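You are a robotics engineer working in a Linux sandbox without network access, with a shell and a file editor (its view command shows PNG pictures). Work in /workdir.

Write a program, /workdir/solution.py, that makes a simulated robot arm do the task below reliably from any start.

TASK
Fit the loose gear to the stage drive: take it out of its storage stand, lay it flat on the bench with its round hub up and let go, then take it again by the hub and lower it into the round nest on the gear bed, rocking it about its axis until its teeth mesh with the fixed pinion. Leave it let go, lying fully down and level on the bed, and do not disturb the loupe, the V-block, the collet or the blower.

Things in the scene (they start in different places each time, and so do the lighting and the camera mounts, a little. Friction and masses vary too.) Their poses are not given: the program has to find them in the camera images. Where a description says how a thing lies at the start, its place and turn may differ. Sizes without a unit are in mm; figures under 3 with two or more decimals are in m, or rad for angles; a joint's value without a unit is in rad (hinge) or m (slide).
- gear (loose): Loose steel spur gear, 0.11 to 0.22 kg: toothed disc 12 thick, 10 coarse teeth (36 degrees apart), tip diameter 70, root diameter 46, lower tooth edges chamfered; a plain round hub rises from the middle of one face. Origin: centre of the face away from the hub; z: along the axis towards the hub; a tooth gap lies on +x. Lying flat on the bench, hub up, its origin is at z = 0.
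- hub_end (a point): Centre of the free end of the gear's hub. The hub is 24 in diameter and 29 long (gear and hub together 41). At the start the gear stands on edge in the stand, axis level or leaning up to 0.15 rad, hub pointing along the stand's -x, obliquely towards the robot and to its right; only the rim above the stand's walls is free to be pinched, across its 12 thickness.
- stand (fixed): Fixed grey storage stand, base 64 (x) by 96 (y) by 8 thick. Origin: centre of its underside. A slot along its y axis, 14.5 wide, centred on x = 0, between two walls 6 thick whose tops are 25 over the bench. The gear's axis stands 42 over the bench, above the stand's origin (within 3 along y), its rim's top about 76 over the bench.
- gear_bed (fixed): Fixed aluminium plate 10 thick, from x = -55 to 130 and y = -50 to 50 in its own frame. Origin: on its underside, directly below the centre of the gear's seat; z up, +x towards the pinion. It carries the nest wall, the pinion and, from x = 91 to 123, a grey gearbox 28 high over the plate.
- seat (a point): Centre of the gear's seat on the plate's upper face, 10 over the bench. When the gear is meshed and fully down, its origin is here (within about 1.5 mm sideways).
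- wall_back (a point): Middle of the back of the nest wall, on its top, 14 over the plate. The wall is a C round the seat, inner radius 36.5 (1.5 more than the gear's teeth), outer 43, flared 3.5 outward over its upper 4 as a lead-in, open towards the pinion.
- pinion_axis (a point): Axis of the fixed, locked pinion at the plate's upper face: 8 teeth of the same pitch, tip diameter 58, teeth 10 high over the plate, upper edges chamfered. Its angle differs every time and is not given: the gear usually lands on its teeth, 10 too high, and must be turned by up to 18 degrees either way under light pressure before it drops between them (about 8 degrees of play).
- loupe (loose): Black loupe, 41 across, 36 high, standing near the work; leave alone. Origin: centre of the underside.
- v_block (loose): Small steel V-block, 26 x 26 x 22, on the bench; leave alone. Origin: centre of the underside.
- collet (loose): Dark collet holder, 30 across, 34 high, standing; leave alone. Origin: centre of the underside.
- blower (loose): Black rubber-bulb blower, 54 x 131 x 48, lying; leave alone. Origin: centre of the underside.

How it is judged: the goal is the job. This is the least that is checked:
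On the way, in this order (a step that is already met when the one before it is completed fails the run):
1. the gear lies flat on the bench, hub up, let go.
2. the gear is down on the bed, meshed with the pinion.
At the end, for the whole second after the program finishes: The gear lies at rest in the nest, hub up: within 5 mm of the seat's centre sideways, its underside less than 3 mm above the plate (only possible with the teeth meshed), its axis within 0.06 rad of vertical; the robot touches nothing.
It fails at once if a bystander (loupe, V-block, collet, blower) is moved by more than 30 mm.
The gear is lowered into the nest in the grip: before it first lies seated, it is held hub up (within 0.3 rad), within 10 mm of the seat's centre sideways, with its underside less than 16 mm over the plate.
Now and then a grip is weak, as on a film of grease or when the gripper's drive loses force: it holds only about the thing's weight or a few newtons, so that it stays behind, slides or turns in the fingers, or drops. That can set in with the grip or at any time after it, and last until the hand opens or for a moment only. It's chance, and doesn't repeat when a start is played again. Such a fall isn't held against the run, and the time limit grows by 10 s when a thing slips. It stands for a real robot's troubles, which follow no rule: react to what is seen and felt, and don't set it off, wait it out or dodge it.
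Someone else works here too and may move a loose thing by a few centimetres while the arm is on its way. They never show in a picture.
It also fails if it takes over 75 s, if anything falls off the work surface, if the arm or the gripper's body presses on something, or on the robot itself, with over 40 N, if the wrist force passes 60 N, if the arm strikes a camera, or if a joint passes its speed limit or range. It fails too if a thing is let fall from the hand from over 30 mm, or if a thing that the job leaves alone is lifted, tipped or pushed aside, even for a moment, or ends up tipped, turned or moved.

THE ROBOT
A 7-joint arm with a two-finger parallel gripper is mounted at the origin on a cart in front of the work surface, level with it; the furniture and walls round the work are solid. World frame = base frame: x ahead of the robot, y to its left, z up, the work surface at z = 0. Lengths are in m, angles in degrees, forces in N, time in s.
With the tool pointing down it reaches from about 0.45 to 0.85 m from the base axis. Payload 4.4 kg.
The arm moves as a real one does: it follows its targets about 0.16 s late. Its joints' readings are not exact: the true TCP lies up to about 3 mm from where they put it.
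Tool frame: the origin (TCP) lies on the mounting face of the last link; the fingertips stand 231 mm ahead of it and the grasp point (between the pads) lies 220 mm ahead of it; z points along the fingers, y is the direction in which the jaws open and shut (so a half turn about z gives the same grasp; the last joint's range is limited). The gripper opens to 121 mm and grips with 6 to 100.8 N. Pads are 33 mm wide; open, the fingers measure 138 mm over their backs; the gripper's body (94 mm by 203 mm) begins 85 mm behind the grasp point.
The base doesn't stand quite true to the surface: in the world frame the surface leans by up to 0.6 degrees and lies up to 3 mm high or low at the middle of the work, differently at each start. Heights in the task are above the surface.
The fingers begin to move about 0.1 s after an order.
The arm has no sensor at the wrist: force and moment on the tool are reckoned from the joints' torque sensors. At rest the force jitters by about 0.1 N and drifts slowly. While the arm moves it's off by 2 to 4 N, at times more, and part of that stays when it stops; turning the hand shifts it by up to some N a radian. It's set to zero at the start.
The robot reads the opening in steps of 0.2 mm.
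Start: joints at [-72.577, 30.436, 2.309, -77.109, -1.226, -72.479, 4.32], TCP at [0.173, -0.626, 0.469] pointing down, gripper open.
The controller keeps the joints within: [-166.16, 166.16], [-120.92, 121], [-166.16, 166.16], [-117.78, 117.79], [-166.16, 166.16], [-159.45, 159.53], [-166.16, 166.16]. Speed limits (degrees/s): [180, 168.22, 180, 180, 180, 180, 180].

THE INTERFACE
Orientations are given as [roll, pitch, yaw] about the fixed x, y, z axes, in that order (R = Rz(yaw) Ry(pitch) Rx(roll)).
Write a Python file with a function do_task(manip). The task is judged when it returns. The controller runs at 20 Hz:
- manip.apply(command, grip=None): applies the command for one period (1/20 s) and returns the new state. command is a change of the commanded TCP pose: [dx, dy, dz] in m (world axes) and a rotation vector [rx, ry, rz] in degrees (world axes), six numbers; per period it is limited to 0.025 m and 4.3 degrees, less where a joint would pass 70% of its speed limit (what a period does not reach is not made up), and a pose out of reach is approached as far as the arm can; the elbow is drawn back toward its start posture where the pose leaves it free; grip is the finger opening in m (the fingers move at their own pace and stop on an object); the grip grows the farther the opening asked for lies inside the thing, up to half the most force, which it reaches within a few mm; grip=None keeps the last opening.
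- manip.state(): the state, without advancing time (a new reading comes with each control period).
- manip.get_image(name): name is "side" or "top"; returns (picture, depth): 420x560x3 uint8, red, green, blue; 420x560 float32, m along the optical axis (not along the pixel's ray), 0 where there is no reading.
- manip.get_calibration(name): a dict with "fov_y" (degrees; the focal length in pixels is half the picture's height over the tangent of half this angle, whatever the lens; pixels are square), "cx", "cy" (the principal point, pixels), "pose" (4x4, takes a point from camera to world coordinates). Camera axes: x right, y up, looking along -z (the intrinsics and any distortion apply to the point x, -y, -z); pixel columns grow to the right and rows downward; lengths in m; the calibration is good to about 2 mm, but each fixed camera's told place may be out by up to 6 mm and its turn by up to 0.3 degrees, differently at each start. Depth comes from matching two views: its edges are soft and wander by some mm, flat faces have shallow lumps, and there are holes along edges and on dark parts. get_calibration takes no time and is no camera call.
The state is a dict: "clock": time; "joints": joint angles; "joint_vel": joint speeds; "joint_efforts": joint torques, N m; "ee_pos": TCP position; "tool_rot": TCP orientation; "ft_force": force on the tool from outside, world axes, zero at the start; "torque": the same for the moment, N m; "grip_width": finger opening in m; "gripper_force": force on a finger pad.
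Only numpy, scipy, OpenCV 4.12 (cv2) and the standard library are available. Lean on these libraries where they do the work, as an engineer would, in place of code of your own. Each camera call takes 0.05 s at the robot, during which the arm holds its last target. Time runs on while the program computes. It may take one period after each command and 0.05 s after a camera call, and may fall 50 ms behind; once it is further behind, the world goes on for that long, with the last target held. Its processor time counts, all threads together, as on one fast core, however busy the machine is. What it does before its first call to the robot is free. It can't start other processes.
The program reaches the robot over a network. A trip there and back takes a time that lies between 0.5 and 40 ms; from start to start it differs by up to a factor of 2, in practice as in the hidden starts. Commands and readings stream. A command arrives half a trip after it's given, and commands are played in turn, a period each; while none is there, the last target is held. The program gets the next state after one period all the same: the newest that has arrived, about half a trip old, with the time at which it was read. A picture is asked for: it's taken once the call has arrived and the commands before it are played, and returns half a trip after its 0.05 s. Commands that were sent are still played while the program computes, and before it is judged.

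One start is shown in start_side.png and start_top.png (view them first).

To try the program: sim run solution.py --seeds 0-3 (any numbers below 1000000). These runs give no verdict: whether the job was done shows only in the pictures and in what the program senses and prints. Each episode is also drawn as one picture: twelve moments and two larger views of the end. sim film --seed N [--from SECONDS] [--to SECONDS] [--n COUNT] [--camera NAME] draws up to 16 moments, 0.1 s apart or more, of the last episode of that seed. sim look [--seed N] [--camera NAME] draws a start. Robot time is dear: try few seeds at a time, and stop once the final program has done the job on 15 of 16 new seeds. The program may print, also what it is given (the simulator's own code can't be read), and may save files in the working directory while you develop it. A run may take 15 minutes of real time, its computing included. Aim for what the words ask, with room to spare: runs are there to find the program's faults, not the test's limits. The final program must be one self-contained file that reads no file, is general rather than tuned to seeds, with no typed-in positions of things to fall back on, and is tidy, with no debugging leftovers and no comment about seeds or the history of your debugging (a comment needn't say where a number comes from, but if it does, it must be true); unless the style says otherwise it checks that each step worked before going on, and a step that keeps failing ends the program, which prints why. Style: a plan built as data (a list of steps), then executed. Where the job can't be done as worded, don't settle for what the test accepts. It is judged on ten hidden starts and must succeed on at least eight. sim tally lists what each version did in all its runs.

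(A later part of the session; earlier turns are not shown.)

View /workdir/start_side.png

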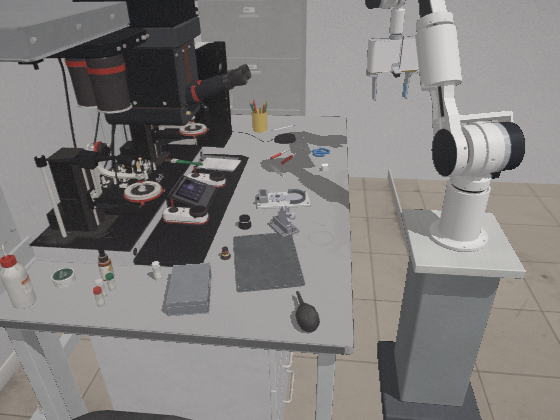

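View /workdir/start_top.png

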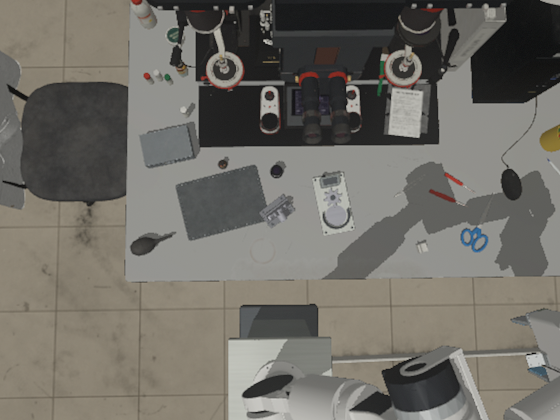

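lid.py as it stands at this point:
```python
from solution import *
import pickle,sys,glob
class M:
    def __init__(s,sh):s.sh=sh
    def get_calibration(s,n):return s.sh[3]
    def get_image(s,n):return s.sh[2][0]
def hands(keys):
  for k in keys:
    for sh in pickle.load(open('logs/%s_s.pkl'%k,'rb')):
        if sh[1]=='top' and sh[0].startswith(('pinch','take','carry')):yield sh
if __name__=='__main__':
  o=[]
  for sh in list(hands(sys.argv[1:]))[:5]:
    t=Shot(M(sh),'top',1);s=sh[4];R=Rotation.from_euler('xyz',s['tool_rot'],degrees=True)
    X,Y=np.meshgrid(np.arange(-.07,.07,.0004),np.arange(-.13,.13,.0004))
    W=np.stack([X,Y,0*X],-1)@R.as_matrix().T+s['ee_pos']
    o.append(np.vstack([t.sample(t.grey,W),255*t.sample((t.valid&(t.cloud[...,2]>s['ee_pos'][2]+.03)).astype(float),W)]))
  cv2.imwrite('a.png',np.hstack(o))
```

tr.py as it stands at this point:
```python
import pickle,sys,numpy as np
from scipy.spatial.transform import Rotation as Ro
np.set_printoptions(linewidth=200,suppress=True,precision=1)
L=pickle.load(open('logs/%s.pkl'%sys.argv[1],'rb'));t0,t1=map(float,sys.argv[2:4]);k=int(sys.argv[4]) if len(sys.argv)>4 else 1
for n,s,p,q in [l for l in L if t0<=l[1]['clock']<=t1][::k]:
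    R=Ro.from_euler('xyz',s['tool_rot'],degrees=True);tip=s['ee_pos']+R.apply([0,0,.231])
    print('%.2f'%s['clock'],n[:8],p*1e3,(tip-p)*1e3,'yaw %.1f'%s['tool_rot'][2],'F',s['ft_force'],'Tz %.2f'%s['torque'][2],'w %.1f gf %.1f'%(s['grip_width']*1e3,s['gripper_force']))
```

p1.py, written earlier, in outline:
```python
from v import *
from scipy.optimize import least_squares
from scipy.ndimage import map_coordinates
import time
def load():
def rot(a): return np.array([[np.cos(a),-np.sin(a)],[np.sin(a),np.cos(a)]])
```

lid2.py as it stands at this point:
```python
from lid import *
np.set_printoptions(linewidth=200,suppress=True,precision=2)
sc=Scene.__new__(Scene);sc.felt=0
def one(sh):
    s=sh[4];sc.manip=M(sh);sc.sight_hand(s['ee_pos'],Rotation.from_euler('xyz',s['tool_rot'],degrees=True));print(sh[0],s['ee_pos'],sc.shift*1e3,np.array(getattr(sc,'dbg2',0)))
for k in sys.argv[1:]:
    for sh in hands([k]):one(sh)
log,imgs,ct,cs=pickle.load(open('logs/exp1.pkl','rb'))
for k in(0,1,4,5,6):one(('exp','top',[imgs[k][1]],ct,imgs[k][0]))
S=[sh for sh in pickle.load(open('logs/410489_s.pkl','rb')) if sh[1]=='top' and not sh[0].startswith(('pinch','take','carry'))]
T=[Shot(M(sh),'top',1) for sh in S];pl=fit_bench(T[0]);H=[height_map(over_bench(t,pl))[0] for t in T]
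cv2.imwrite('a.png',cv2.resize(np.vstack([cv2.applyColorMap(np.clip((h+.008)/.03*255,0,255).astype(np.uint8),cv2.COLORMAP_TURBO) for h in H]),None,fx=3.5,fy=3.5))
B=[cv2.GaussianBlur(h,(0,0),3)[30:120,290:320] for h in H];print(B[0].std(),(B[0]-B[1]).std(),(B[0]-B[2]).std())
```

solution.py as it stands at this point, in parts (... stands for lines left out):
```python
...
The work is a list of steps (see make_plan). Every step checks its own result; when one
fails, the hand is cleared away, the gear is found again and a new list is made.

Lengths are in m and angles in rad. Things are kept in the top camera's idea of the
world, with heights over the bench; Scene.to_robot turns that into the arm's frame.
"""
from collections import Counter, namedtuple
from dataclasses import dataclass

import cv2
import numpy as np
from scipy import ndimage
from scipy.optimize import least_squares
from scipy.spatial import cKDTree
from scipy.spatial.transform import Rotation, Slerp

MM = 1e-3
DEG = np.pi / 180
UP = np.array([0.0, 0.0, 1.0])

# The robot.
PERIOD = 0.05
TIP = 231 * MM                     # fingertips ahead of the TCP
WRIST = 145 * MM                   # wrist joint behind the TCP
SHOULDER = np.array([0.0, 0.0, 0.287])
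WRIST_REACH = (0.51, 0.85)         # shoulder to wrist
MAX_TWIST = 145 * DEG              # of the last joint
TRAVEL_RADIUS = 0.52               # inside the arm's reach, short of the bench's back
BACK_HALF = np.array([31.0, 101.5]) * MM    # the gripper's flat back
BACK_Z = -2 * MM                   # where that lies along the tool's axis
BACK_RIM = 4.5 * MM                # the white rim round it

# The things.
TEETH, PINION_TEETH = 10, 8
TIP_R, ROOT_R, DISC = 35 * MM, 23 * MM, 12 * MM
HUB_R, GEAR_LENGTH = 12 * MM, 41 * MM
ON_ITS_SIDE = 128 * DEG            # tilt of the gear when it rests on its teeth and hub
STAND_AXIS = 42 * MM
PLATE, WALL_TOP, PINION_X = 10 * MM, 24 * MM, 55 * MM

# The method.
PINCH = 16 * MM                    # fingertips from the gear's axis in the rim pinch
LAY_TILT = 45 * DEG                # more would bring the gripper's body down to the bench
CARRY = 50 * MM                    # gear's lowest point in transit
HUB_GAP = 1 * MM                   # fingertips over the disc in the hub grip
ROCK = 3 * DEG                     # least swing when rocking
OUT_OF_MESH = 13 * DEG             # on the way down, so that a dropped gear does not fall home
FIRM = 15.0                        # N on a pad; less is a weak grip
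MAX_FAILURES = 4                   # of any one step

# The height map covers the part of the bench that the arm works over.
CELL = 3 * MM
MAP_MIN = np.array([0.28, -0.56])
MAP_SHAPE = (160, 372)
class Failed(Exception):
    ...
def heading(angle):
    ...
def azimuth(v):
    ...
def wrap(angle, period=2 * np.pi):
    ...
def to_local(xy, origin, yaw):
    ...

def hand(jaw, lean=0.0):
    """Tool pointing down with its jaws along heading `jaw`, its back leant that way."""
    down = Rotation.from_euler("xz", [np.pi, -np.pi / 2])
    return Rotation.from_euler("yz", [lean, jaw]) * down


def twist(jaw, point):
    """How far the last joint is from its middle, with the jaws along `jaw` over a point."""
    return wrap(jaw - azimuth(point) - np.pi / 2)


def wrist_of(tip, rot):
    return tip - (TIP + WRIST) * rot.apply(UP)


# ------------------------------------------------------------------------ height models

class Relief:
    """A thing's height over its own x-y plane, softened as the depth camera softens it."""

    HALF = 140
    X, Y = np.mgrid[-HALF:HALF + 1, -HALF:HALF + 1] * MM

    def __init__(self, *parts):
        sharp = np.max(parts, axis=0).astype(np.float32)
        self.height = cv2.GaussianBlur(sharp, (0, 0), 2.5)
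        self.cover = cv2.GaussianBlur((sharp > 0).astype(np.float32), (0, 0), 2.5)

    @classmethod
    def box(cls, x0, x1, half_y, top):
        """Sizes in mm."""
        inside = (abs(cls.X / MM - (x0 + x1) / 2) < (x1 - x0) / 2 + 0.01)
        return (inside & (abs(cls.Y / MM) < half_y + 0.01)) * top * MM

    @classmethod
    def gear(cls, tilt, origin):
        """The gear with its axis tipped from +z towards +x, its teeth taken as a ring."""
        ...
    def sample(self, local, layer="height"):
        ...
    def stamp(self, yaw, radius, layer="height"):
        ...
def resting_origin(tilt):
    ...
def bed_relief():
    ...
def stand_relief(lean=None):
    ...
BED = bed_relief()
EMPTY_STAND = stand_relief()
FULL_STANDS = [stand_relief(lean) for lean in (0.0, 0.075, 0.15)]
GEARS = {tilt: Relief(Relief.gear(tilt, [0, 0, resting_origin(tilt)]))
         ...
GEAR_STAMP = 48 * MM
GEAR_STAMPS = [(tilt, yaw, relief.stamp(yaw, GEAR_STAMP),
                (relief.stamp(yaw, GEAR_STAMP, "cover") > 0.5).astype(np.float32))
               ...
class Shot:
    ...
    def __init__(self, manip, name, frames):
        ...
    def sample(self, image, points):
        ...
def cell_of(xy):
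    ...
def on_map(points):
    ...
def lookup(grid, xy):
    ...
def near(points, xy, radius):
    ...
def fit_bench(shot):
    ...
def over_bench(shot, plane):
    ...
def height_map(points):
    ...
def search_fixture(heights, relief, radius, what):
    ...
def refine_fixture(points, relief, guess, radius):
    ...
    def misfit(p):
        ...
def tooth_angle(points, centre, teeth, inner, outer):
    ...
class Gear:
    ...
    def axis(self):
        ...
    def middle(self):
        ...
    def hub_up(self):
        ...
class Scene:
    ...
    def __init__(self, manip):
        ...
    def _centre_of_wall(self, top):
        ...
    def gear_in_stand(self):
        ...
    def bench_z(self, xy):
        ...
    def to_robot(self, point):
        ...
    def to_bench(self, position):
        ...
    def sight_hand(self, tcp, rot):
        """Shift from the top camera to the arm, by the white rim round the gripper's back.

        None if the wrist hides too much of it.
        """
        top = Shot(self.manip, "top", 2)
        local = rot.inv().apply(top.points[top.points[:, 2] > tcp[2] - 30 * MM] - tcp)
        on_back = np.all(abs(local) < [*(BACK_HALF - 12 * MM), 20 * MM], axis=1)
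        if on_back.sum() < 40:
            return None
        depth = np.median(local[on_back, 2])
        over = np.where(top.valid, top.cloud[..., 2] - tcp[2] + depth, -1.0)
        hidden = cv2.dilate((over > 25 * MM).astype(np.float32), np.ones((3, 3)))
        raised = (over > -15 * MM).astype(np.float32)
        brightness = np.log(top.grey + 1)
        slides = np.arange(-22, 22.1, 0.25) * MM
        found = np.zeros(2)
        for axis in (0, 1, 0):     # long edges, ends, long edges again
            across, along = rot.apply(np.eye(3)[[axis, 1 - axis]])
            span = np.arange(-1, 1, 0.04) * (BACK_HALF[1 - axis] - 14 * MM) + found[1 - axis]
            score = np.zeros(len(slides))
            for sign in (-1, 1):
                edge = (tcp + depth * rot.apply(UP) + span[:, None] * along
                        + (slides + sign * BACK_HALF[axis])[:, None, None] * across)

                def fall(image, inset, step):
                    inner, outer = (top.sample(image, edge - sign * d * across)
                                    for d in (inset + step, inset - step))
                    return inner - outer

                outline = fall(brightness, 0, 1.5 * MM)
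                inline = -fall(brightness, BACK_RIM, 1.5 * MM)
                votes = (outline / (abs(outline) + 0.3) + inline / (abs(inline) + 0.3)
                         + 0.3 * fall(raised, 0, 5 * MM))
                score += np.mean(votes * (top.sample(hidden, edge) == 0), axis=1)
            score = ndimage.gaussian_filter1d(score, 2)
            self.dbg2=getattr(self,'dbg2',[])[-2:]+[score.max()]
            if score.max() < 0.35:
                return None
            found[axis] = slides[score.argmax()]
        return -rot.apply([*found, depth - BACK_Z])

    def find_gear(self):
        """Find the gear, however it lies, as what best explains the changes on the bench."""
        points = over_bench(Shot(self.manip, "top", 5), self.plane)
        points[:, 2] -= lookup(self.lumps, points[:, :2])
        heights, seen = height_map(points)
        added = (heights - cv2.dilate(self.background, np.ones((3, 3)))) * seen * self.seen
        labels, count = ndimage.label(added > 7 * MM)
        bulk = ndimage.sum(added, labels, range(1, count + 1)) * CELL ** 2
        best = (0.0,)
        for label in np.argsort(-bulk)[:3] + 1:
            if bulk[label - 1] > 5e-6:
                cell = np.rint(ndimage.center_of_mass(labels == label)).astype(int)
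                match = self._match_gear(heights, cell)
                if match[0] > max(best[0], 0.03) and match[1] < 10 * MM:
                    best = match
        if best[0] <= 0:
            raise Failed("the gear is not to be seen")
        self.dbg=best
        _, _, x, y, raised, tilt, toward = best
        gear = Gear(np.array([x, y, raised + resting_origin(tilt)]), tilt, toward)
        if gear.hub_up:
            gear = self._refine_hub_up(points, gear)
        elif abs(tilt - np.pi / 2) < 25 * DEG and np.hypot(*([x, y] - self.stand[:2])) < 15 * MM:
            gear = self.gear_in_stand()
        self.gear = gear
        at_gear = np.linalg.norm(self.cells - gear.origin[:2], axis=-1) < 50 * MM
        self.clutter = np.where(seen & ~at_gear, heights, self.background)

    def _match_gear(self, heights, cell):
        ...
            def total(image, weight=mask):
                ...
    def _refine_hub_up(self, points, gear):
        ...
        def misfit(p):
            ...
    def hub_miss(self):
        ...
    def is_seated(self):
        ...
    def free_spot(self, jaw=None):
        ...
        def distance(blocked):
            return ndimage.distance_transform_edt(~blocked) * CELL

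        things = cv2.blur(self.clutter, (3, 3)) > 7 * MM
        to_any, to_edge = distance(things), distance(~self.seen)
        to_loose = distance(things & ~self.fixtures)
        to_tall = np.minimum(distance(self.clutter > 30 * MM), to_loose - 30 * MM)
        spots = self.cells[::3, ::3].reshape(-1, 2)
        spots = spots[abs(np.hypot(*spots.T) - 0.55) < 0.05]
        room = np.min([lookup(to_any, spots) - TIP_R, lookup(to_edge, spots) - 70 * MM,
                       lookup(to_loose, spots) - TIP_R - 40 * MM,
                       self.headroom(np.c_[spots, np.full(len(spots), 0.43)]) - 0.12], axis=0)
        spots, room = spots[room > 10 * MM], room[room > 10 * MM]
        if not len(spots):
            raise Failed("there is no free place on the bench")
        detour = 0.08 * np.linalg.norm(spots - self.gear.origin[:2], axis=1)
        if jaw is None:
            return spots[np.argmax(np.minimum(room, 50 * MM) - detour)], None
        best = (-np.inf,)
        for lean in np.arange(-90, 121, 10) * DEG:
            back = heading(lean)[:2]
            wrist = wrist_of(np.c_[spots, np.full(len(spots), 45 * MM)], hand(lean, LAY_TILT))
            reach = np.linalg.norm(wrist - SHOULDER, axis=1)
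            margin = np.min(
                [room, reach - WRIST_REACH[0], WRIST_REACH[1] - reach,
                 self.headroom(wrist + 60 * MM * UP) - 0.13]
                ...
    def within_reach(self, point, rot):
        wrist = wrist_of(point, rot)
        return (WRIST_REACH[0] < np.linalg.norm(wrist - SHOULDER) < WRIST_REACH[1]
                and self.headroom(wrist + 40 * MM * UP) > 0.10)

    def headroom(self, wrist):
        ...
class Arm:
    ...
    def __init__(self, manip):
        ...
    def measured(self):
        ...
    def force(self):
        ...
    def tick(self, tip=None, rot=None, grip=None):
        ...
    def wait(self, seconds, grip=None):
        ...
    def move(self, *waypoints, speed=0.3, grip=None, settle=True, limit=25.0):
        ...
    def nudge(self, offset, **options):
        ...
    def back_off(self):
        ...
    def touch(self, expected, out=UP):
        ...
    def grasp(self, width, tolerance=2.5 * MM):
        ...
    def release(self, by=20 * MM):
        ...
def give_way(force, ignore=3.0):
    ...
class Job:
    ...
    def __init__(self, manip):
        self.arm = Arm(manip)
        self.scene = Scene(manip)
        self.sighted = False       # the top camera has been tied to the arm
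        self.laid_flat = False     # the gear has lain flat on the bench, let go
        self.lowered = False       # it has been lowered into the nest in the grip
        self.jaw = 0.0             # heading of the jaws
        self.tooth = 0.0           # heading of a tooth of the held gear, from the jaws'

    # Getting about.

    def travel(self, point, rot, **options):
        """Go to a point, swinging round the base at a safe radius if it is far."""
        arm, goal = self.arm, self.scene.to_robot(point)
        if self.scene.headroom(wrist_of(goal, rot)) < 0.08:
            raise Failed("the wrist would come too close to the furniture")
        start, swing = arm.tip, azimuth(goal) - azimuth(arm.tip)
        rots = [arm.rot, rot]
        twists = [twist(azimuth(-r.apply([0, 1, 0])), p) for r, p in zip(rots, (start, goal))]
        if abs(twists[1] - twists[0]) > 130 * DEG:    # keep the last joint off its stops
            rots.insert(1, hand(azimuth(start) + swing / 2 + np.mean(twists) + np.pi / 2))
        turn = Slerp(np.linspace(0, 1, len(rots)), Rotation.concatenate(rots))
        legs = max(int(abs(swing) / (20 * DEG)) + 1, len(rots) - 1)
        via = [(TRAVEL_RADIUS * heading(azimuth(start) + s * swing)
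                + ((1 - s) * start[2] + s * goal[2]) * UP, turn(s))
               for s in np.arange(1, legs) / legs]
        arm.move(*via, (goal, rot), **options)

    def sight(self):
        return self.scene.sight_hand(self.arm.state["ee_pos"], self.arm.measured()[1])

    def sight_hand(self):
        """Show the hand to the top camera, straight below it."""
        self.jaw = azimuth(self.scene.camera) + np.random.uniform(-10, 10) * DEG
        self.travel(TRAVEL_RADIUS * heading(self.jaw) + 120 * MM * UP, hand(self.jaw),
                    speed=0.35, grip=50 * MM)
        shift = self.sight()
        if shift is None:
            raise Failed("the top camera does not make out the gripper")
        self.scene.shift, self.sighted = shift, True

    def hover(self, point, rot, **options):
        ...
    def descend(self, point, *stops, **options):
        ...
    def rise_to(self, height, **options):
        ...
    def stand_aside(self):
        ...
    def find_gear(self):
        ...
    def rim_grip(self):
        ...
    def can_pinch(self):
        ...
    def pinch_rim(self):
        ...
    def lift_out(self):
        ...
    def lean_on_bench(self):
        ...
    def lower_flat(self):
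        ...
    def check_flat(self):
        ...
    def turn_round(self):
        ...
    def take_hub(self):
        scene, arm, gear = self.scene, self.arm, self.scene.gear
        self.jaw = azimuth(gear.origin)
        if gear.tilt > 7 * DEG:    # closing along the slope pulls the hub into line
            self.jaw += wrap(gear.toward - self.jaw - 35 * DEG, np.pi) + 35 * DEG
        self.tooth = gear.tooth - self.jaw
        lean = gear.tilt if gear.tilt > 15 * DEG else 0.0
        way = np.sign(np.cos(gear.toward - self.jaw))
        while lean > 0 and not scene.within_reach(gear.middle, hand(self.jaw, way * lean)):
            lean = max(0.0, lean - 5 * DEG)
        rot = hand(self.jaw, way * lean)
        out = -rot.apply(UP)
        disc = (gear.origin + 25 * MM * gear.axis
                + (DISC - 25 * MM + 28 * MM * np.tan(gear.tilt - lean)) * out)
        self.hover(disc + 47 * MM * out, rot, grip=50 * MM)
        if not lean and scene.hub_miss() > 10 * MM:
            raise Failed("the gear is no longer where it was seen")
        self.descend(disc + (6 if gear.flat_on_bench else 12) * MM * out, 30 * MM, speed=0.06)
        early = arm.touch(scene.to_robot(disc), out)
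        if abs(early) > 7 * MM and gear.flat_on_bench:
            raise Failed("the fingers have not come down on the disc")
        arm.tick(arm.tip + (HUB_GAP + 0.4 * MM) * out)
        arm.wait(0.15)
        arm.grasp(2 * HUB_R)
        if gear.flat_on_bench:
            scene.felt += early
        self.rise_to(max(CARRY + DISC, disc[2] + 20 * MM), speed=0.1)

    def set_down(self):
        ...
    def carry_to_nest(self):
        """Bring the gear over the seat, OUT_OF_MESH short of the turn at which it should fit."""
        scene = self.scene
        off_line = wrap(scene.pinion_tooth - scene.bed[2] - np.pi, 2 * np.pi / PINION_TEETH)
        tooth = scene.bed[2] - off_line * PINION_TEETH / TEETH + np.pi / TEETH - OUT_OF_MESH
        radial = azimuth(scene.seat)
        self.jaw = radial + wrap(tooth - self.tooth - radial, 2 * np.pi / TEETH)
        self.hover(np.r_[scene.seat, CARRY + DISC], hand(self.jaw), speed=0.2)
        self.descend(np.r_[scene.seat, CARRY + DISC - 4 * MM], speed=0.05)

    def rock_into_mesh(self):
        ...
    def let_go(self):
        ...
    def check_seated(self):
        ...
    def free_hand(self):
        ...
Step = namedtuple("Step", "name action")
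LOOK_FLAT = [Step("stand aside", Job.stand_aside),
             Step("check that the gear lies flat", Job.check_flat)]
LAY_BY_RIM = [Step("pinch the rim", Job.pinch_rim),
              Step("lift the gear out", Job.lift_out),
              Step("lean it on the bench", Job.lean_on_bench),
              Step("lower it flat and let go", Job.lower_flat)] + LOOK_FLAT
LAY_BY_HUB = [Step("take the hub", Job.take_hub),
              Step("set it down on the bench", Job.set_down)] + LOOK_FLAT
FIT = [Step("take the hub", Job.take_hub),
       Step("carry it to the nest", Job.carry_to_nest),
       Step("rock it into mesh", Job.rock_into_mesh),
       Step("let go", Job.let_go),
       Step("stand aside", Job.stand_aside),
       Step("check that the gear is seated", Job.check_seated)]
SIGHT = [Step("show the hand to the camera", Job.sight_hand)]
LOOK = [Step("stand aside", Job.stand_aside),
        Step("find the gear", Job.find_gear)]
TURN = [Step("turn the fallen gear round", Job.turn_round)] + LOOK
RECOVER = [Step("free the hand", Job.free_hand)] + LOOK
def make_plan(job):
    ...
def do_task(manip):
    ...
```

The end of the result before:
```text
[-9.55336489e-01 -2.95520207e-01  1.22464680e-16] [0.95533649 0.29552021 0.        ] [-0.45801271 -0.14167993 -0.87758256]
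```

```bash
cd /workdir; python3 - <<'E'
s=open('solution.py').read()
s=s.replace('''        self.jaw = azimuth(self.scene.camera) + np.random.uniform(-10, 10) * DEG
''','''        self.jaw = azimuth(self.scene.camera) + next(self.viewpoints)
''').replace('''        self.laid_flat = False  ''','''        self.viewpoints = cycle(np.array([0, 10, -10, 20]) * DEG)
        self.laid_flat = False  ''').replace("from dataclasses import dataclass\n","from dataclasses import dataclass\nfrom itertools import cycle\n").replace('straight below it."""','below it, from a new angle at each try."""')
open('solution.py','w').write(s)
E
cat > fault.py <<'E'
_t0=Arm.tick;_n=[0]
def _f(self,tip=None,rot=None,grip=None):
    if _cur[0].startswith(FAULT[0]) or _n[0]>=FAULT[1]:
        _n[0]+=1
        k=_n[0]-FAULT[1]
        if k==0:_f.w=self.holding;print('FAULT at',self.state['clock'])
        if 0<=k<FAULT[2]:
            h,self.holding=self.holding,None
            _t0(self,tip,rot,_f.w+FAULT[3]);self.holding=h;return
        if k==FAULT[2]:
            h,self.holding=self.holding,None
            _t0(self,tip,rot,_f.w-.003);self.holding=h;return
        if FAULT[2]<k<FAULT[2]+6:
            h,self.holding=self.holding,None
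            _t0(self,tip,rot,grip);self.holding=h;return
    _t0(self,tip,rot,grip)
Arm.tick=_f
E
cat > devf.sh <<'E'
(cat solution.py hook.py; echo "FAULT=$2"; cat fault.py) > dev.py; sim run dev.py --seeds $1
E
sh devf.sh 9-10 "('lean it',3,6,.002)"; sh devf.sh 11 "('rock it',3,8,.002)"
```

```text
seed 9: ran (59.95 s, 1.04 s of it while the program computed)
  peaks (forces smoothed over 0.04 s; joint_speed as a share of its limit): {'wrist_N': 9.9, 'joint_speed': 0.39}
  printed:
          sight [-8.  -4.3  4.2] [78.3 95.3 80.8]
        3.6 show the hand  tip [527.5   5.9 116.7] jaw 0 w 50.0 gf 0 dF 6 shift [-8.  -4.3  4.2] felt 0.0 q4 -107 q7 95
          sight [-7.8 -4.7  4. ] [116.8 149.4 116.5]
        7.9 pinch the rim  tip [528.7 234.3  58.5] jaw 15 w 11.8 gf 9 dF 5 shift [-7.8 -4.7  4.2] felt 0.0 q4 -102 q7 103
    7.9 s, 'pinch the rim' failed: bad grip: 11.8 mm wide at 9 N
        8.3 free the hand  tip [528.5 234.2  58.4] jaw 15 w 31.8 gf 0 dF 1 shift [-7.8 -4.7  4.2] felt 0.0 q4 -102 q7 102
       10.2 find the gear  gear [534.4 235.9  42. ] tilt 90.0 to -165 tooth 0.0 d_seat [ 64.4 468.5] gain 0.211 misfit 0.0058 raw z 0.0 tilt 0.0
          sight [-7.7 -4.9  4.5] [116.8 154.4 115.5]
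       15.2 pinch the rim  tip [528.6 234.3  58.4] jaw 15 w 11.7 gf 50 dF 4 shift [-7.7 -4.9  4.2] felt 0.0 q4 -102 q7 101
       16.4 lift the gear  tip [528.5 234.3  87.8] jaw 15 w 11.7 gf 50 dF 3 shift [-7.7 -4.9  4.2] felt 0.0 q4 -100 q7 101
    FAULT at 16.475
       17.1 lean it on the tip [512.6 150.9  91.6] jaw 20 w 8.6 gf 0 dF 2 shift [-7.7 -4.9  4.2] felt 0.0 q4 -85 q7 93
    17.1 s, 'lean it on the bench' failed: the gear has slipped out of the fingers
       17.6 free the hand  tip [505.6 119.   91.5] jaw 20 w 28.6 gf 0 dF 3 shift [-7.7 -4.9  4.2] felt 0.0 q4 -79 q7 91
       19.6 find the gear  gear [418. 196.  32.] tilt 128.0 to 30 tooth 0.0 d_seat [-52.  428.7] gain 0.360 misfit 0.0047 raw z 0.0 tilt 0.0
       27.7 pinch the rim  tip [430.5 203.4  41.6] jaw -150 w 11.7 gf 50 dF 10 shift [-7.7 -4.9  4.2] felt 0.0 q4 -84 q7 -85
       29.1 lift the gear  tip [430.9 203.7  87.8] jaw -150 w 11.7 gf 50 dF 8 shift [-7.7 -4.9  4.2] felt 0.0 q4 -83 q7 -87
          touch -2.5 early
       34.9 lean it on the tip [523.4  42.7  37.7] jaw 100 w 11.7 gf 50 dF 7 shift [-7.7 -4.9  4.2] felt 0.0 q4 -105 q7 40
       37.7 lower it flat  tip [517.5  79.3  70.8] jaw 100 w 96.1 gf 0 dF 8 shift [-7.7 -4.9  4.2] felt 0.0 q4 -103 q7 42
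       40.5 check that the gear [518.9  41.3   0. ] tilt 0.0 to 0 tooth 9.9 d_seat [ 48.9 274. ] gain 0.100 misfit 0.0034 raw z -1.2 tilt 5.2
          sight [-7.6 -5.1  4.9] [101.8 145.2 101.9]
          hub miss 2.2
          touch 1.7 early
       46.9 take the hub   tip [519.4  41.4  58.3] jaw 5 w 23.5 gf 49 dF 8 shift [-7.6 -5.1  4.2] felt 1.7 q4 -108 q7 84
          sight None [145.2 101.9  25.9]
       49.8 carry it to th tip [ 469.6 -232.7   58.1] jaw -37 w 23.5 gf 49 dF 5 shift [-7.6 -5.1  4.2] felt 1.7 q4 -105 q7 91
       55.6 rock it into m tip [ 470.3 -232.9   22.1] jaw -37 w 23.5 gf 49 dF 12 shift [-7.6 -5.1  4.2] felt 1.7 q4 -109 q7 82
       56.0 let go         tip [ 469.8 -232.5   21.5] jaw -37 w 43.4 gf 0 dF 4 shift [-7.6 -5.1  4.2] felt 1.7 q4 -108 q7 84
       58.1 check that the gear [ 469.8 -233.5    7.4] tilt 1.9 to -29 tooth 15.9 d_seat [-0.3 -0.8] gain 0.091 misfit 0.0028 raw z 7.4 tilt 1.9
    58.1 s: the gear is seated and meshed.
    log 410193
seed 10: stopped at 33.17 s: the arm or the gripper's body pressed on something with over 40 N (arm wrist2 on scope_head_c11) (33.17 s, 0.59 s of it while the program computed)
  peaks (forces smoothed over 0.04 s; joint_speed as a share of its limit): {'wrist_N': 34.43, 'joint_speed': 0.28}
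  printed:
          sight [-0.8 -2.7  3. ] [ 88.9 129.4  88.9]
        3.5 show the hand  tip [520.2  -7.2 118.1] jaw -1 w 50.0 gf 0 dF 3 shift [-0.8 -2.7  3. ] felt 0.0 q4 -107 q7 95
          sight [-0.6 -2.5  1.8] [147.6 176.6 148.9]
        7.6 pinch the rim  tip [557.  146.5  58.7] jaw 15 w 11.5 gf 50 dF 5 shift [-0.6 -2.5  3. ] felt 0.0 q4 -101 q7 94
        8.8 lift the gear  tip [557.1 146.5  88.1] jaw 15 w 11.5 gf 50 dF 3 shift [-0.6 -2.5  3. ] felt 0.0 q4 -99 q7 93
    FAULT at 8.8917
        9.5 lean it on the tip [532.4  66.4  91.5] jaw 50 w 8.5 gf 0 dF 3 shift [-0.6 -2.5  3. ] felt 0.0 q4 -88 q7 81
    9.5 s, 'lean it on the bench' failed: the gear has slipped out of the fingers
       10.0 free the hand  tip [522.9  35.7  91.9] jaw 50 w 28.4 gf 0 dF 3 shift [-0.6 -2.5  3. ] felt 0.0 q4 -86 q7 76
       12.1 find the gear  gear [562.8 148.4  42. ] tilt 90.0 to -165 tooth 0.0 d_seat [ 71.4 324.3] gain 0.317 misfit 0.0055 raw z 0.0 tilt 0.0
          sight [-0.9 -2.6  1.8] [148.1 175.6 150.7]
       16.1 pinch the rim  tip [555.7 145.9  69.2] jaw 15 w 50.0 gf 0 dF 38 shift [-0.9 -2.6  3. ] felt 0.0 q4 -100 q7 94
    16.1 s, 'pinch the rim' failed: the hand has met something on its way
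       16.6 free the hand  tip [555.9 146.1  70.4] jaw 15 w 69.9 gf 0 dF 1 shift [-0.9 -2.6  3. ] felt 0.0 q4 -100 q7 93
       18.5 find the gear  gear [562.8 148.4  42. ] tilt 90.0 to -165 tooth 0.0 d_seat [ 71.4 324.3] gain 0.198 misfit 0.0052 raw z 0.0 tilt 0.0
          sight [-0.9 -2.6  1.7] [150.2 167.6 150.9]
       23.4 pinch the rim  tip [557.2 147.   59. ] jaw 15 w 11.5 gf 50 dF 5 shift [-0.9 -2.6  3. ] felt 0.0 q4 -101 q7 93
       24.6 lift the gear  tip [557.3 147.1  88.4] jaw 15 w 11.1 gf 50 dF 4 shift [-0.9 -2.6  3. ] felt 0.0 q4 -99 q7 93
          touch -0.0 early
       29.1 lean it on the tip [505.2 -20.1  40.1] jaw 50 w 11.1 gf 50 dF 9 shift [-0.9 -2.6  3. ] felt 0.0 q4 -84 q7 67
       31.8 lower it flat  tip [528.8   8.1  72.8] jaw 50 w 96.1 gf 0 dF 8 shift [-0.9 -2.6  3. ] felt 0.0 q4 -78 q7 65
seed 9 drawn, picture: /workdir/pics/film_25_9.png
seed 10 drawn, picture: /workdir/pics/film_25_10.png
2 run
seed 11: ran (52.32 s, 0.8 s of it while the program computed)
  peaks (forces smoothed over 0.04 s; joint_speed as a share of its limit): {'wrist_N': 11.68, 'joint_speed': 0.26}
  printed:
          sight [ 6.5 -0.4  2.5] [ 88.  124.5  87.5]
        3.6 show the hand  tip [513.    5.8 118.4] jaw 1 w 50.0 gf 0 dF 4 shift [ 6.5 -0.4  2.5] felt 0.0 q4 -107 q7 95
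          sight [ 6.8 -0.5  2.6] [160.5 196.1 160.3]
        7.9 pinch the rim  tip [548.1 234.3  58.5] jaw 29 w 11.7 gf 50 dF 4 shift [ 6.8 -0.5  2.5] felt 0.0 q4 -97 q7 89
        9.1 lift the gear  tip [547.9 234.2  87.4] jaw 29 w 11.7 gf 50 dF 4 shift [ 6.8 -0.5  2.5] felt 0.0 q4 -96 q7 88
          touch -1.6 early
       13.9 lean it on the tip [514.2  42.6  38.6] jaw 80 w 11.7 gf 50 dF 10 shift [ 6.8 -0.5  2.5] felt 0.0 q4 -95 q7 58
       16.7 lower it flat  tip [520.8  78.6  70.8] jaw 80 w 96.1 gf 0 dF 7 shift [ 6.8 -0.5  2.5] felt 0.0 q4 -90 q7 56
       19.2 check that the gear [514.6  41.    0. ] tilt 0.0 to 0 tooth -7.4 d_seat [ 97.4 320.6] gain 0.116 misfit 0.0031 raw z 0.2 tilt 4.2
          sight [ 6.6 -1.2  2.6] [111.6 145.8 108.2]
          hub miss 5.5
          touch 0.6 early
       25.9 take the hub   tip [515.1  41.1  57.9] jaw 5 w 23.1 gf 50 dF 11 shift [ 6.6 -1.2  2.5] felt 0.6 q4 -107 q7 88
          sight None [145.8 108.2  18.5]
       29.1 carry it to th tip [ 417.  -279.6   58.5] jaw -30 w 23.1 gf 50 dF 5 shift [ 6.6 -1.2  2.5] felt 0.6 q4 -108 q7 79
    FAULT at 29.2417
       30.0 rock it into m tip [ 417.  -279.7   49.7] jaw -30 w 20.1 gf 0 dF 2 shift [ 6.6 -1.2  2.5] felt 0.6 q4 -108 q7 79
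    30.0 s, 'rock it into mesh' failed: the gear has slipped out of the fingers
       30.4 free the hand  tip [ 417.  -279.5   47.3] jaw -30 w 40.0 gf 0 dF 1 shift [ 6.6 -1.2  2.5] felt 0.6 q4 -108 q7 79
       32.3 find the gear  gear [ 419.4 -278.9    9.1] tilt 2.3 to 29 tooth 4.4 d_seat [2.2 0.6] gain 0.106 misfit 0.0034 raw z 9.1 tilt 2.3
          sight None [108.2  18.5  17. ]
          hub miss 9.4
          touch -3.0 early
       40.2 take the hub   tip [ 420.6 -278.8   58.2] jaw -34 w 23.1 gf 50 dF 9 shift [ 6.6 -1.2  2.5] felt 0.6 q4 -109 q7 89
          sight None [18.5 17.  15.5]
       41.8 carry it to th tip [ 417.  -279.6   58.5] jaw -43 w 23.1 gf 50 dF 2 shift [ 6.6 -1.2  2.5] felt 0.6 q4 -109 q7 97
       48.0 rock it into m tip [ 417.7 -280.1   20.2] jaw -43 w 23.1 gf 50 dF 13 shift [ 6.6 -1.2  2.5] felt 0.6 q4 -111 q7 85
       48.4 let go         tip [ 417.  -279.5   19.6] jaw -43 w 43.1 gf 0 dF 9 shift [ 6.6 -1.2  2.5] felt 0.6 q4 -111 q7 83
       50.4 check that the gear [ 418.5 -281.2    9.8] tilt 1.8 to 19 tooth 10.0 d_seat [ 1.2 -1.7] gain 0.115 misfit 0.0031 raw z 9.8 tilt 1.8
    50.4 s: the gear is seated and meshed.
    log 398906
seed 11 drawn, picture: /workdir/pics/film_26_11.png
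1 run
```

```bash
cd /workdir; cat > lid3.py <<'E'
from lid import *
o=[]
for sh in [h for h in hands(sys.argv[1:]) if h[0].startswith('carry')][:5]:
    t=Shot(M(sh),'top',1);s=sh[4];R=Rotation.from_euler('xyz',s['tool_rot'],degrees=True)
    X,Y=np.meshgrid(np.arange(-.11,.11,.0006),np.arange(-.14,.14,.0006))
    W=np.stack([X,Y,0*X],-1)@R.as_matrix().T+s['ee_pos']
    o.append(np.vstack([t.sample(t.grey,W),255*t.sample((t.valid&(t.cloud[...,2]>s['ee_pos'][2]+.03)).astype(float),W)]))
cv2.imwrite('a.png',np.hstack(o).astype(np.uint8))
E
python3 lid3.py 410193 398906 420971 406950; python3 tr.py 410193 52 55.7 2
```

View /workdir/a.png

```text
52.03 rock it  [ 462.4 -237.8   38.6] [-0.3  0.1  0.8] yaw -122.2 F [-3.  -3.5 -3.1] Tz -0.24 w 23.5 gf 49.3
52.13 rock it  [ 462.4 -237.8   38.1] [-0.3 -0.   1. ] yaw -120.3 F [-3.4 -3.6 -3.3] Tz -0.23 w 23.5 gf 49.3
52.23 rock it  [ 462.4 -237.8   37.7] [-0.2 -0.1  1.2] yaw -118.3 F [-2.4 -3.4 -2.6] Tz -0.23 w 23.5 gf 49.3
52.33 rock it  [ 462.4 -237.8   37.2] [-0.2 -0.1  1.2] yaw -116.3 F [-2.8 -3.5 -2.6] Tz -0.22 w 23.5 gf 49.3
52.43 rock it  [ 462.4 -237.8   36.8] [-0.2 -0.1  1.2] yaw -114.3 F [-2.  -2.8 -3.5] Tz -0.17 w 23.5 gf 49.3
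52.53 rock it  [ 462.4 -237.8   36.3] [-0.2 -0.1  1.2] yaw -112.3 F [-1.4 -3.  -4.1] Tz -0.20 w 23.5 gf 49.3
52.63 rock it  [ 462.4 -237.8   35.9] [-0.1  0.1  1.3] yaw -111.3 F [-1.1 -2.7 -3.4] Tz -0.20 w 23.5 gf 49.3
52.73 rock it  [ 462.4 -237.8   35.4] [-0.2  0.1  1.5] yaw -112.0 F [-1.5 -2.6 -3.3] Tz -0.15 w 23.5 gf 49.3
52.83 rock it  [ 462.4 -237.8   35. ] [-0.8 -0.   1.4] yaw -113.8 F [-1.2 -2.2 -4.4] Tz -0.15 w 23.5 gf 49.3
52.93 rock it  [ 462.4 -237.8   34.5] [-0.6 -0.3  1.2] yaw -115.5 F [-1.3 -2.5 -4.2] Tz -0.18 w 23.5 gf 49.3
53.03 rock it  [ 462.4 -237.8   34.1] [-0.6 -0.3  1.2] yaw -115.4 F [-1.9 -2.5 -4. ] Tz -0.19 w 23.5 gf 49.3
53.13 rock it  [ 462.4 -237.8   33.6] [ 0.2 -0.2  1.1] yaw -114.0 F [-1.  -2.2 -4.1] Tz -0.15 w 23.5 gf 49.3
53.23 rock it  [ 462.4 -237.8   33.2] [0.2 0.3 0.9] yaw -112.2 F [-1.  -2.6 -4.9] Tz -0.19 w 23.5 gf 49.3
53.33 rock it  [ 462.4 -237.8   32.7] [0.2 0.4 1.1] yaw -111.2 F [-0.7 -2.8 -5.8] Tz -0.23 w 23.5 gf 49.3
53.43 rock it  [ 462.4 -237.8   32.3] [0.1 0.2 1.5] yaw -112.0 F [-0.9 -2.4 -5.2] Tz -0.14 w 23.5 gf 49.3
53.53 rock it  [ 462.4 -237.8   31.8] [-0.7 -0.1  1.4] yaw -113.8 F [-1.6 -3.  -5.2] Tz -0.20 w 23.5 gf 49.3
53.63 rock it  [ 462.4 -237.8   31.4] [-0.6 -0.4  1.3] yaw -115.5 F [-1.6 -3.6 -4.9] Tz -0.26 w 23.5 gf 49.3
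53.73 rock it  [ 462.4 -237.8   30.9] [-0.6 -0.3  1.2] yaw -115.5 F [-1.8 -3.2 -5. ] Tz -0.25 w 23.5 gf 49.3
53.83 rock it  [ 462.4 -237.8   30.5] [ 0.2 -0.3  1.1] yaw -114.0 F [-0.3 -3.  -5.2] Tz -0.25 w 23.5 gf 49.3
53.93 rock it  [ 462.4 -237.8   30. ] [0.2 0.2 0.9] yaw -112.2 F [-1.7 -3.  -4.1] Tz -0.19 w 23.5 gf 49.3
54.03 rock it  [ 462.4 -237.8   29.6] [0.2 0.4 1.1] yaw -111.2 F [-1.5 -2.4 -3.8] Tz -0.15 w 23.5 gf 49.3
54.13 rock it  [ 462.4 -237.8   29.1] [0.  0.2 1.5] yaw -112.0 F [-2.2 -2.5 -2.6] Tz -0.10 w 23.5 gf 49.3
54.23 rock it  [ 462.4 -237.8   28.7] [-0.7 -0.1  1.4] yaw -113.8 F [-3.5 -2.  -2.3] Tz -0.04 w 23.5 gf 49.3
54.33 rock it  [ 462.4 -237.8   28.2] [-0.6 -0.4  1.3] yaw -115.5 F [-3.  -1.7 -2.7] Tz -0.05 w 23.5 gf 49.3
54.43 rock it  [ 462.4 -237.8   27.8] [-0.6 -0.3  1.2] yaw -115.5 F [-3.1 -1.3 -2.5] Tz -0.03 w 23.5 gf 49.3
54.53 rock it  [ 462.4 -237.8   27.3] [ 0.2 -0.3  1.1] yaw -114.0 F [-1.6 -1.8 -2.7] Tz -0.08 w 23.5 gf 49.3
54.63 rock it  [ 462.4 -237.8   26.9] [0.2 0.2 0.9] yaw -112.2 F [-3.3 -2.6 -2.6] Tz -0.08 w 23.5 gf 49.3
54.73 rock it  [ 462.4 -237.8   26.4] [ 0.1 -0.1  1.2] yaw -111.2 F [-1.7 -3.5 -2.5] Tz -0.19 w 23.5 gf 49.3
54.83 rock it  [ 462.4 -237.8   26. ] [-0.   0.1  1.5] yaw -112.1 F [-1.6 -2.9 -2.2] Tz -0.15 w 23.5 gf 49.3
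54.93 rock it  [ 462.4 -237.8   25.5] [-0.6  0.2  1.4] yaw -113.8 F [-1.7 -2.2 -3. ] Tz -0.13 w 23.5 gf 49.3
55.03 rock it  [ 462.4 -237.8   25.1] [-0.6 -0.2  1.2] yaw -115.5 F [-1.4 -3.1 -3.2] Tz -0.22 w 23.5 gf 49.3
55.13 rock it  [ 462.4 -237.8   24.6] [-0.6 -0.2  1.2] yaw -115.5 F [-2.1 -2.2 -0.8] Tz -0.22 w 23.5 gf 49.2
55.23 rock it  [ 462.4 -237.8   25.1] [ 0.1 -0.2  0.5] yaw -114.0 F [-2.3 -2.   7.3] Tz -0.26 w 23.3 gf 49.1
55.33 rock it  [ 462.4 -237.8   25.1] [ 0.5 -0.1  0.5] yaw -112.2 F [-1.3 -2.5  5.7] Tz -0.31 w 23.3 gf 49.1
55.43 rock it  [ 462.4 -237.8   25.1] [ 0.6 -0.3  0.7] yaw -111.3 F [-0.6 -3.9  0.9] Tz -0.34 w 23.5 gf 49.2
55.53 rock it  [ 462.4 -237.8   25. ] [ 0.5 -0.2  0.9] yaw -112.0 F [ 0.3 -3.8  1.2] Tz -0.26 w 23.5 gf 49.2
55.63 let go [ 462.4 -237.8   24.9] [ 0.2 -0.5  0.8] yaw -113.8 F [-0.9 -3.2  2.5] Tz -0.18 w 23.5 gf 49.2
```

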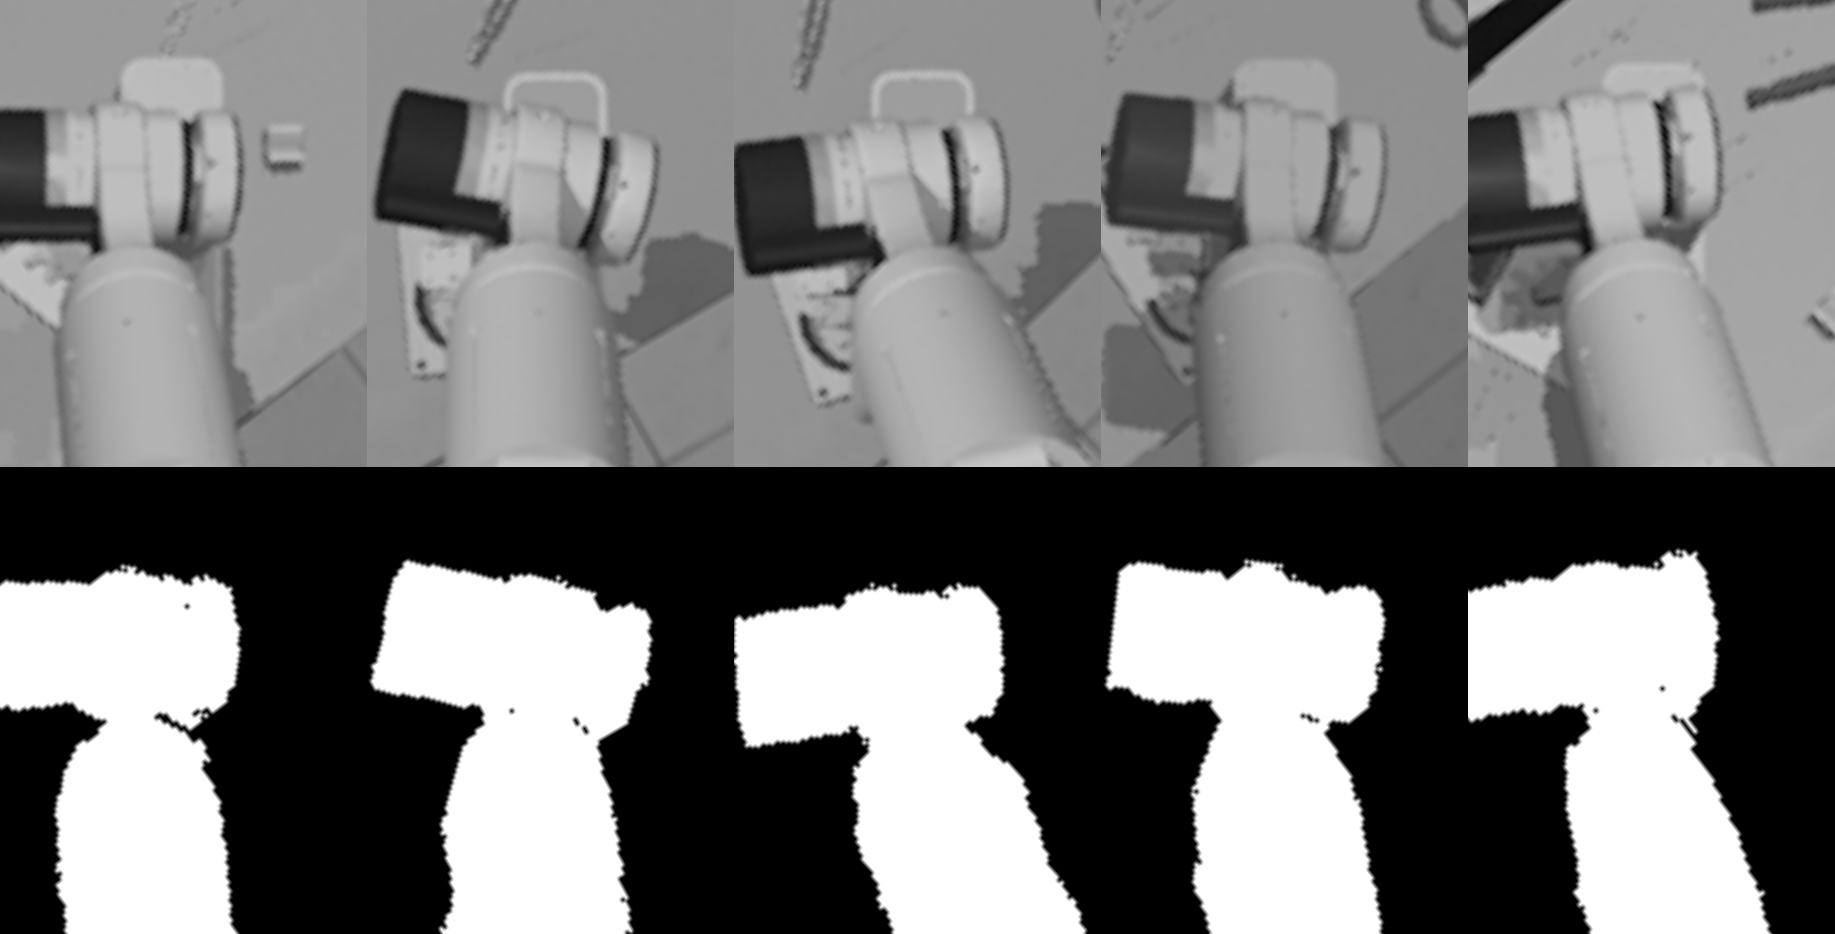

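```bash
cd /workdir; python3 - <<'E'
s=open('solution.py').read()
def rep(a,b):
    global s
    assert s.count(a)==1,a
    s=s.replace(a,b)
def between(a,b,new):
    global s
    i=s.index(a);j=s.index(b,i);s=s[:i]+new+s[j:]
rep("            if score.max() < 0.35:\n","            if score.max() * np.ptp(span) < 15 * MM:    # too little clear edge\n")
rep("OUT_OF_MESH = 13","OUT_OF_MESH = 16")
rep("if not lean and scene.hub_miss() > 10 * MM","if gear.flat_on_bench and scene.hub_miss() > 11 * MM")
rep('''        elif abs(tilt - np.pi / 2) < 25 * DEG and np.hypot(*([x, y] - self.stand[:2])) < 15 * MM:
            gear = self.gear_in_stand()
''','''        else:
            stored = self.gear_in_stand()
            if (np.all(abs(gear.middle - stored.middle) < [10 * MM, 10 * MM, 5 * MM])
                    and gear.axis @ stored.axis > np.cos(25 * DEG)):
                gear = stored
''')
rep("self.headroom(wrist + 60 * MM * UP) - 0.13]","self.headroom(wrist + 60 * MM * UP + 40 * MM * heading(lean)) - WRIST_ROOM]")
rep("self.headroom(np.c_[spots, np.full(len(spots), 0.43)]) - 0.12], axis=0)","self.headroom(np.c_[spots, np.full(len(spots), 0.43)]) - WRIST_ROOM], axis=0)")
rep("self.headroom(wrist + 40 * MM * UP) > 0.10)","self.headroom(wrist + 40 * MM * UP) > WRIST_ROOM)")
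rep("MAX_TWIST =","WRIST_ROOM = 0.125                 # from the wrist joint to the far end of its housing\nWRIST_RADIUS = 0.075               # of that housing, with a margin\nMAX_TWIST =")
between("    def travel(self","    def sight(self)",'''    def travel(self, point, rot, **options):
        """Go to a point by the first route that keeps the wrist clear of the furniture."""
        scene, start, goal = self.scene, (self.arm.tip, self.arm.rot), (self.scene.to_robot(point), rot)
        room = [scene.headroom(wrist_of(*pose)) for pose in (start, goal)]
        needed = max(WRIST_RADIUS, min(WRIST_ROOM, min(room) - 10 * MM))
        height = max(start[0][2], goal[0][2])
        leave, arrive = ((TRAVEL_RADIUS * heading(azimuth(tip)) + height * UP, hand(jaw_of(r)))
                         for tip, r in (start, goal))
        for stops in ([], [leave], [arrive], [leave, arrive]):
            poses = [start, *stops, goal]
            route = [pose for leg in zip(poses, poses[1:]) for pose in swing_between(*leg)]
            if scene.headroom(wrist_path([start, *route])).min() > needed:
                return self.arm.move(*route, **options)
        raise Failed("the wrist would come too close to the furniture")

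''')
rep('''def twist(jaw, point):''','''def jaw_of(rot):
    return azimuth(-rot.apply([0, 1, 0]))


def twist(jaw, point):''')
rep('''    return tip - (TIP + WRIST) * rot.apply(UP)
''','''    return tip - (TIP + WRIST) * rot.apply(UP)


def swing_between(start, goal):
    """(tip, rot) waypoints that end at `goal`, going round the base if it is far."""
    (tip0, rot0), (tip1, rot1) = start, goal
    swing = azimuth(tip1) - azimuth(tip0)
    twists = [twist(jaw_of(rot), tip) for tip, rot in (start, goal)]
    rots = [rot0, rot1]
    if abs(twists[1] - twists[0]) > 130 * DEG:    # keep the last joint off its stops
        rots.insert(1, hand(azimuth(tip0) + swing / 2 + np.mean(twists) + np.pi / 2))
    turn = Slerp(np.linspace(0, 1, len(rots)), Rotation.concatenate(rots))
    legs = max(int(abs(swing) / (20 * DEG)) + 1, len(rots) - 1)
    return [(TRAVEL_RADIUS * heading(azimuth(tip0) + s * swing)
             + ((1 - s) * tip0[2] + s * tip1[2]) * UP, turn(s))
            for s in np.arange(1, legs) / legs] + [goal]


def wrist_path(poses):
    tips, rots = zip(*poses)
    knots = np.arange(len(poses))
    along = np.linspace(0, knots[-1], 8 * len(poses))
    tips = np.array([np.interp(along, knots, c) for c in np.transpose(tips)]).T
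    return wrist_of(tips, Slerp(knots, Rotation.concatenate(rots))(along))
''')
rep('''        scene, start, goal = self.scene, (self.arm.tip, self.arm.rot), (self.scene.to_robot(point), rot)
''','''        scene = self.scene
        start, goal = (self.arm.tip, self.arm.rot), (scene.to_robot(point), rot)
''')
open('solution.py','w').write(s)
E
python3 lid2.py 2>&1 >/dev/null | tail -1; sed -i 's/sc.sight_hand(/r=sc.sight_hand(/; s/sc.shift\*1e3/r if r is None else r*1e3/; /^log,imgs/,$d' lid2.py; python3 lid2.py 410193 398906 420971 406950
cat > off2.py <<'E'
from solution import *
import p1
np.set_printoptions(linewidth=200,suppress=True,precision=3)
class M:
    def __init__(s,d):s.d=d;s.k=0
    def get_calibration(s,n):return s.d[n+'_cal']
    def get_image(s,n):s.k+=1;return s.d[n][s.k%len(s.d[n])]
for d in p1.load():
    sc=Scene(M(d));sp=sc.free_spot(sc.stand[2])
    print(sc.stand[:2],round(sc.stand[2]/DEG),sc.seat,'spot',sp[0],round(sp[1]/DEG),'room lay %.3f seat %.3f stand %.3f'%(sc.headroom(wrist_of(np.r_[sp[0],.1],hand(sp[1],LAY_TILT))),sc.headroom(np.r_[sc.seat,.44]),sc.headroom(np.r_[sc.stand[:2],.47])),sc.headroom(np.array([.52,-.09,.48])).round(3))
E
python3 off2.py
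```

```text
AttributeError: 'Scene' object has no attribute 'shift'
pinch the rim [0.52 0.23 0.33] [-7.44 -5.1   4.12] [1.16 1.51 1.17]
pinch the rim [0.52 0.23 0.33] [-7.37 -5.34  4.63] [1.17 1.57 1.15]
take the hub [0.51 0.04 0.29] [-7.64 -4.86  4.62] [1.01 1.45 1.01]
carry it to the nest [ 0.46 -0.24  0.3 ] [-7.1  -4.05  3.73] [0.26 0.5  0.29]
pinch the rim [0.55 0.23 0.33] [ 7.64 -0.91  2.78] [1.59 1.96 1.6 ]
take the hub [0.52 0.04 0.29] [ 6.58 -0.73  2.44] [1.11 1.45 1.08]
carry it to the nest [ 0.42 -0.28  0.29] [5.95 0.37 2.48] [0.19 0.71 0.16]
take the hub [ 0.43 -0.28  0.3 ] [ 5.2  -0.76  2.05] [0.17 0.71 0.14]
carry it to the nest [ 0.42 -0.28  0.29] [ 4.96 -0.22  2.54] [0.15 0.66 0.12]
pinch the rim [0.5  0.21 0.34] [ 0.88  0.2  -2.35] [1.16 1.28 1.16]
take the hub [0.51 0.   0.29] [ 0.   -0.   -1.93] [0.67 1.02 0.67]
take the hub [0.51 0.   0.3 ] [-0.74 -0.51 -2.37] [0.63 0.92 0.62]
carry it to the nest [ 0.4  -0.32  0.3 ] None [0.62 0.09 0.32]
pinch the rim [0.49 0.23 0.34] [ 0.33 -0.11  0.73] [1.25 1.41 1.25]
take the hub [0.52 0.04 0.29] [-0.04  0.5   1.16] [0.89 1.29 0.89]
carry it to the nest [ 0.54 -0.28  0.3 ] None [0.89 1.29 0.89]
[0.537 0.105] 25 [ 0.535 -0.092] spot [0.469 0.187] 40 room lay 0.200 seat 0.125 stand 0.200 0.145
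[0.573 0.222] 71 [ 0.492 -0.116] spot [0.496 0.07 ] 70 room lay 0.200 seat 0.170 stand 0.200 0.143
[0.607 0.263] 60 [ 0.49  -0.199] spot [0.514 0.088] 70 room lay 0.200 seat 0.176 stand 0.200 0.141
[0.593 0.19 ] 46 [ 0.53  -0.178] spot [0.514 0.043] 80 room lay 0.200 seat 0.127 stand 0.200 0.137
[0.617 0.159] 28 [ 0.512 -0.209] spot [0.496 0.079] 80 room lay 0.200 seat 0.155 stand 0.200 0.14
[0.496 0.208] 47 [ 0.405 -0.316] spot [0.505 0.007] 70 room lay 0.200 seat 0.200 stand 0.200 0.143
[0.567 0.173] 50 [ 0.436 -0.202] spot [0.505 0.025] 90 room lay 0.200 seat 0.200 stand 0.200 0.141
[0.565 0.133] 71 [ 0.457 -0.179] spot [ 0.505 -0.011] 80 room lay 0.200 seat 0.200 stand 0.200 0.14
[0.557 0.147] 14 [ 0.491 -0.176] spot [0.451 0.232] 120 room lay 0.200 seat 0.173 stand 0.200 0.143
[0.493 0.23 ] 27 [ 0.537 -0.284] spot [0.514 0.043] 80 room lay 0.200 seat 0.150 stand 0.200 0.139
[0.548 0.234] 29 [ 0.417 -0.28 ] spot [0.505 0.043] 80 room lay 0.200 seat 0.200 stand 0.200 0.134
[0.529 0.234] 15 [ 0.47  -0.233] spot [0.505 0.016] 50 room lay 0.200 seat 0.200 stand 0.200 0.153
```

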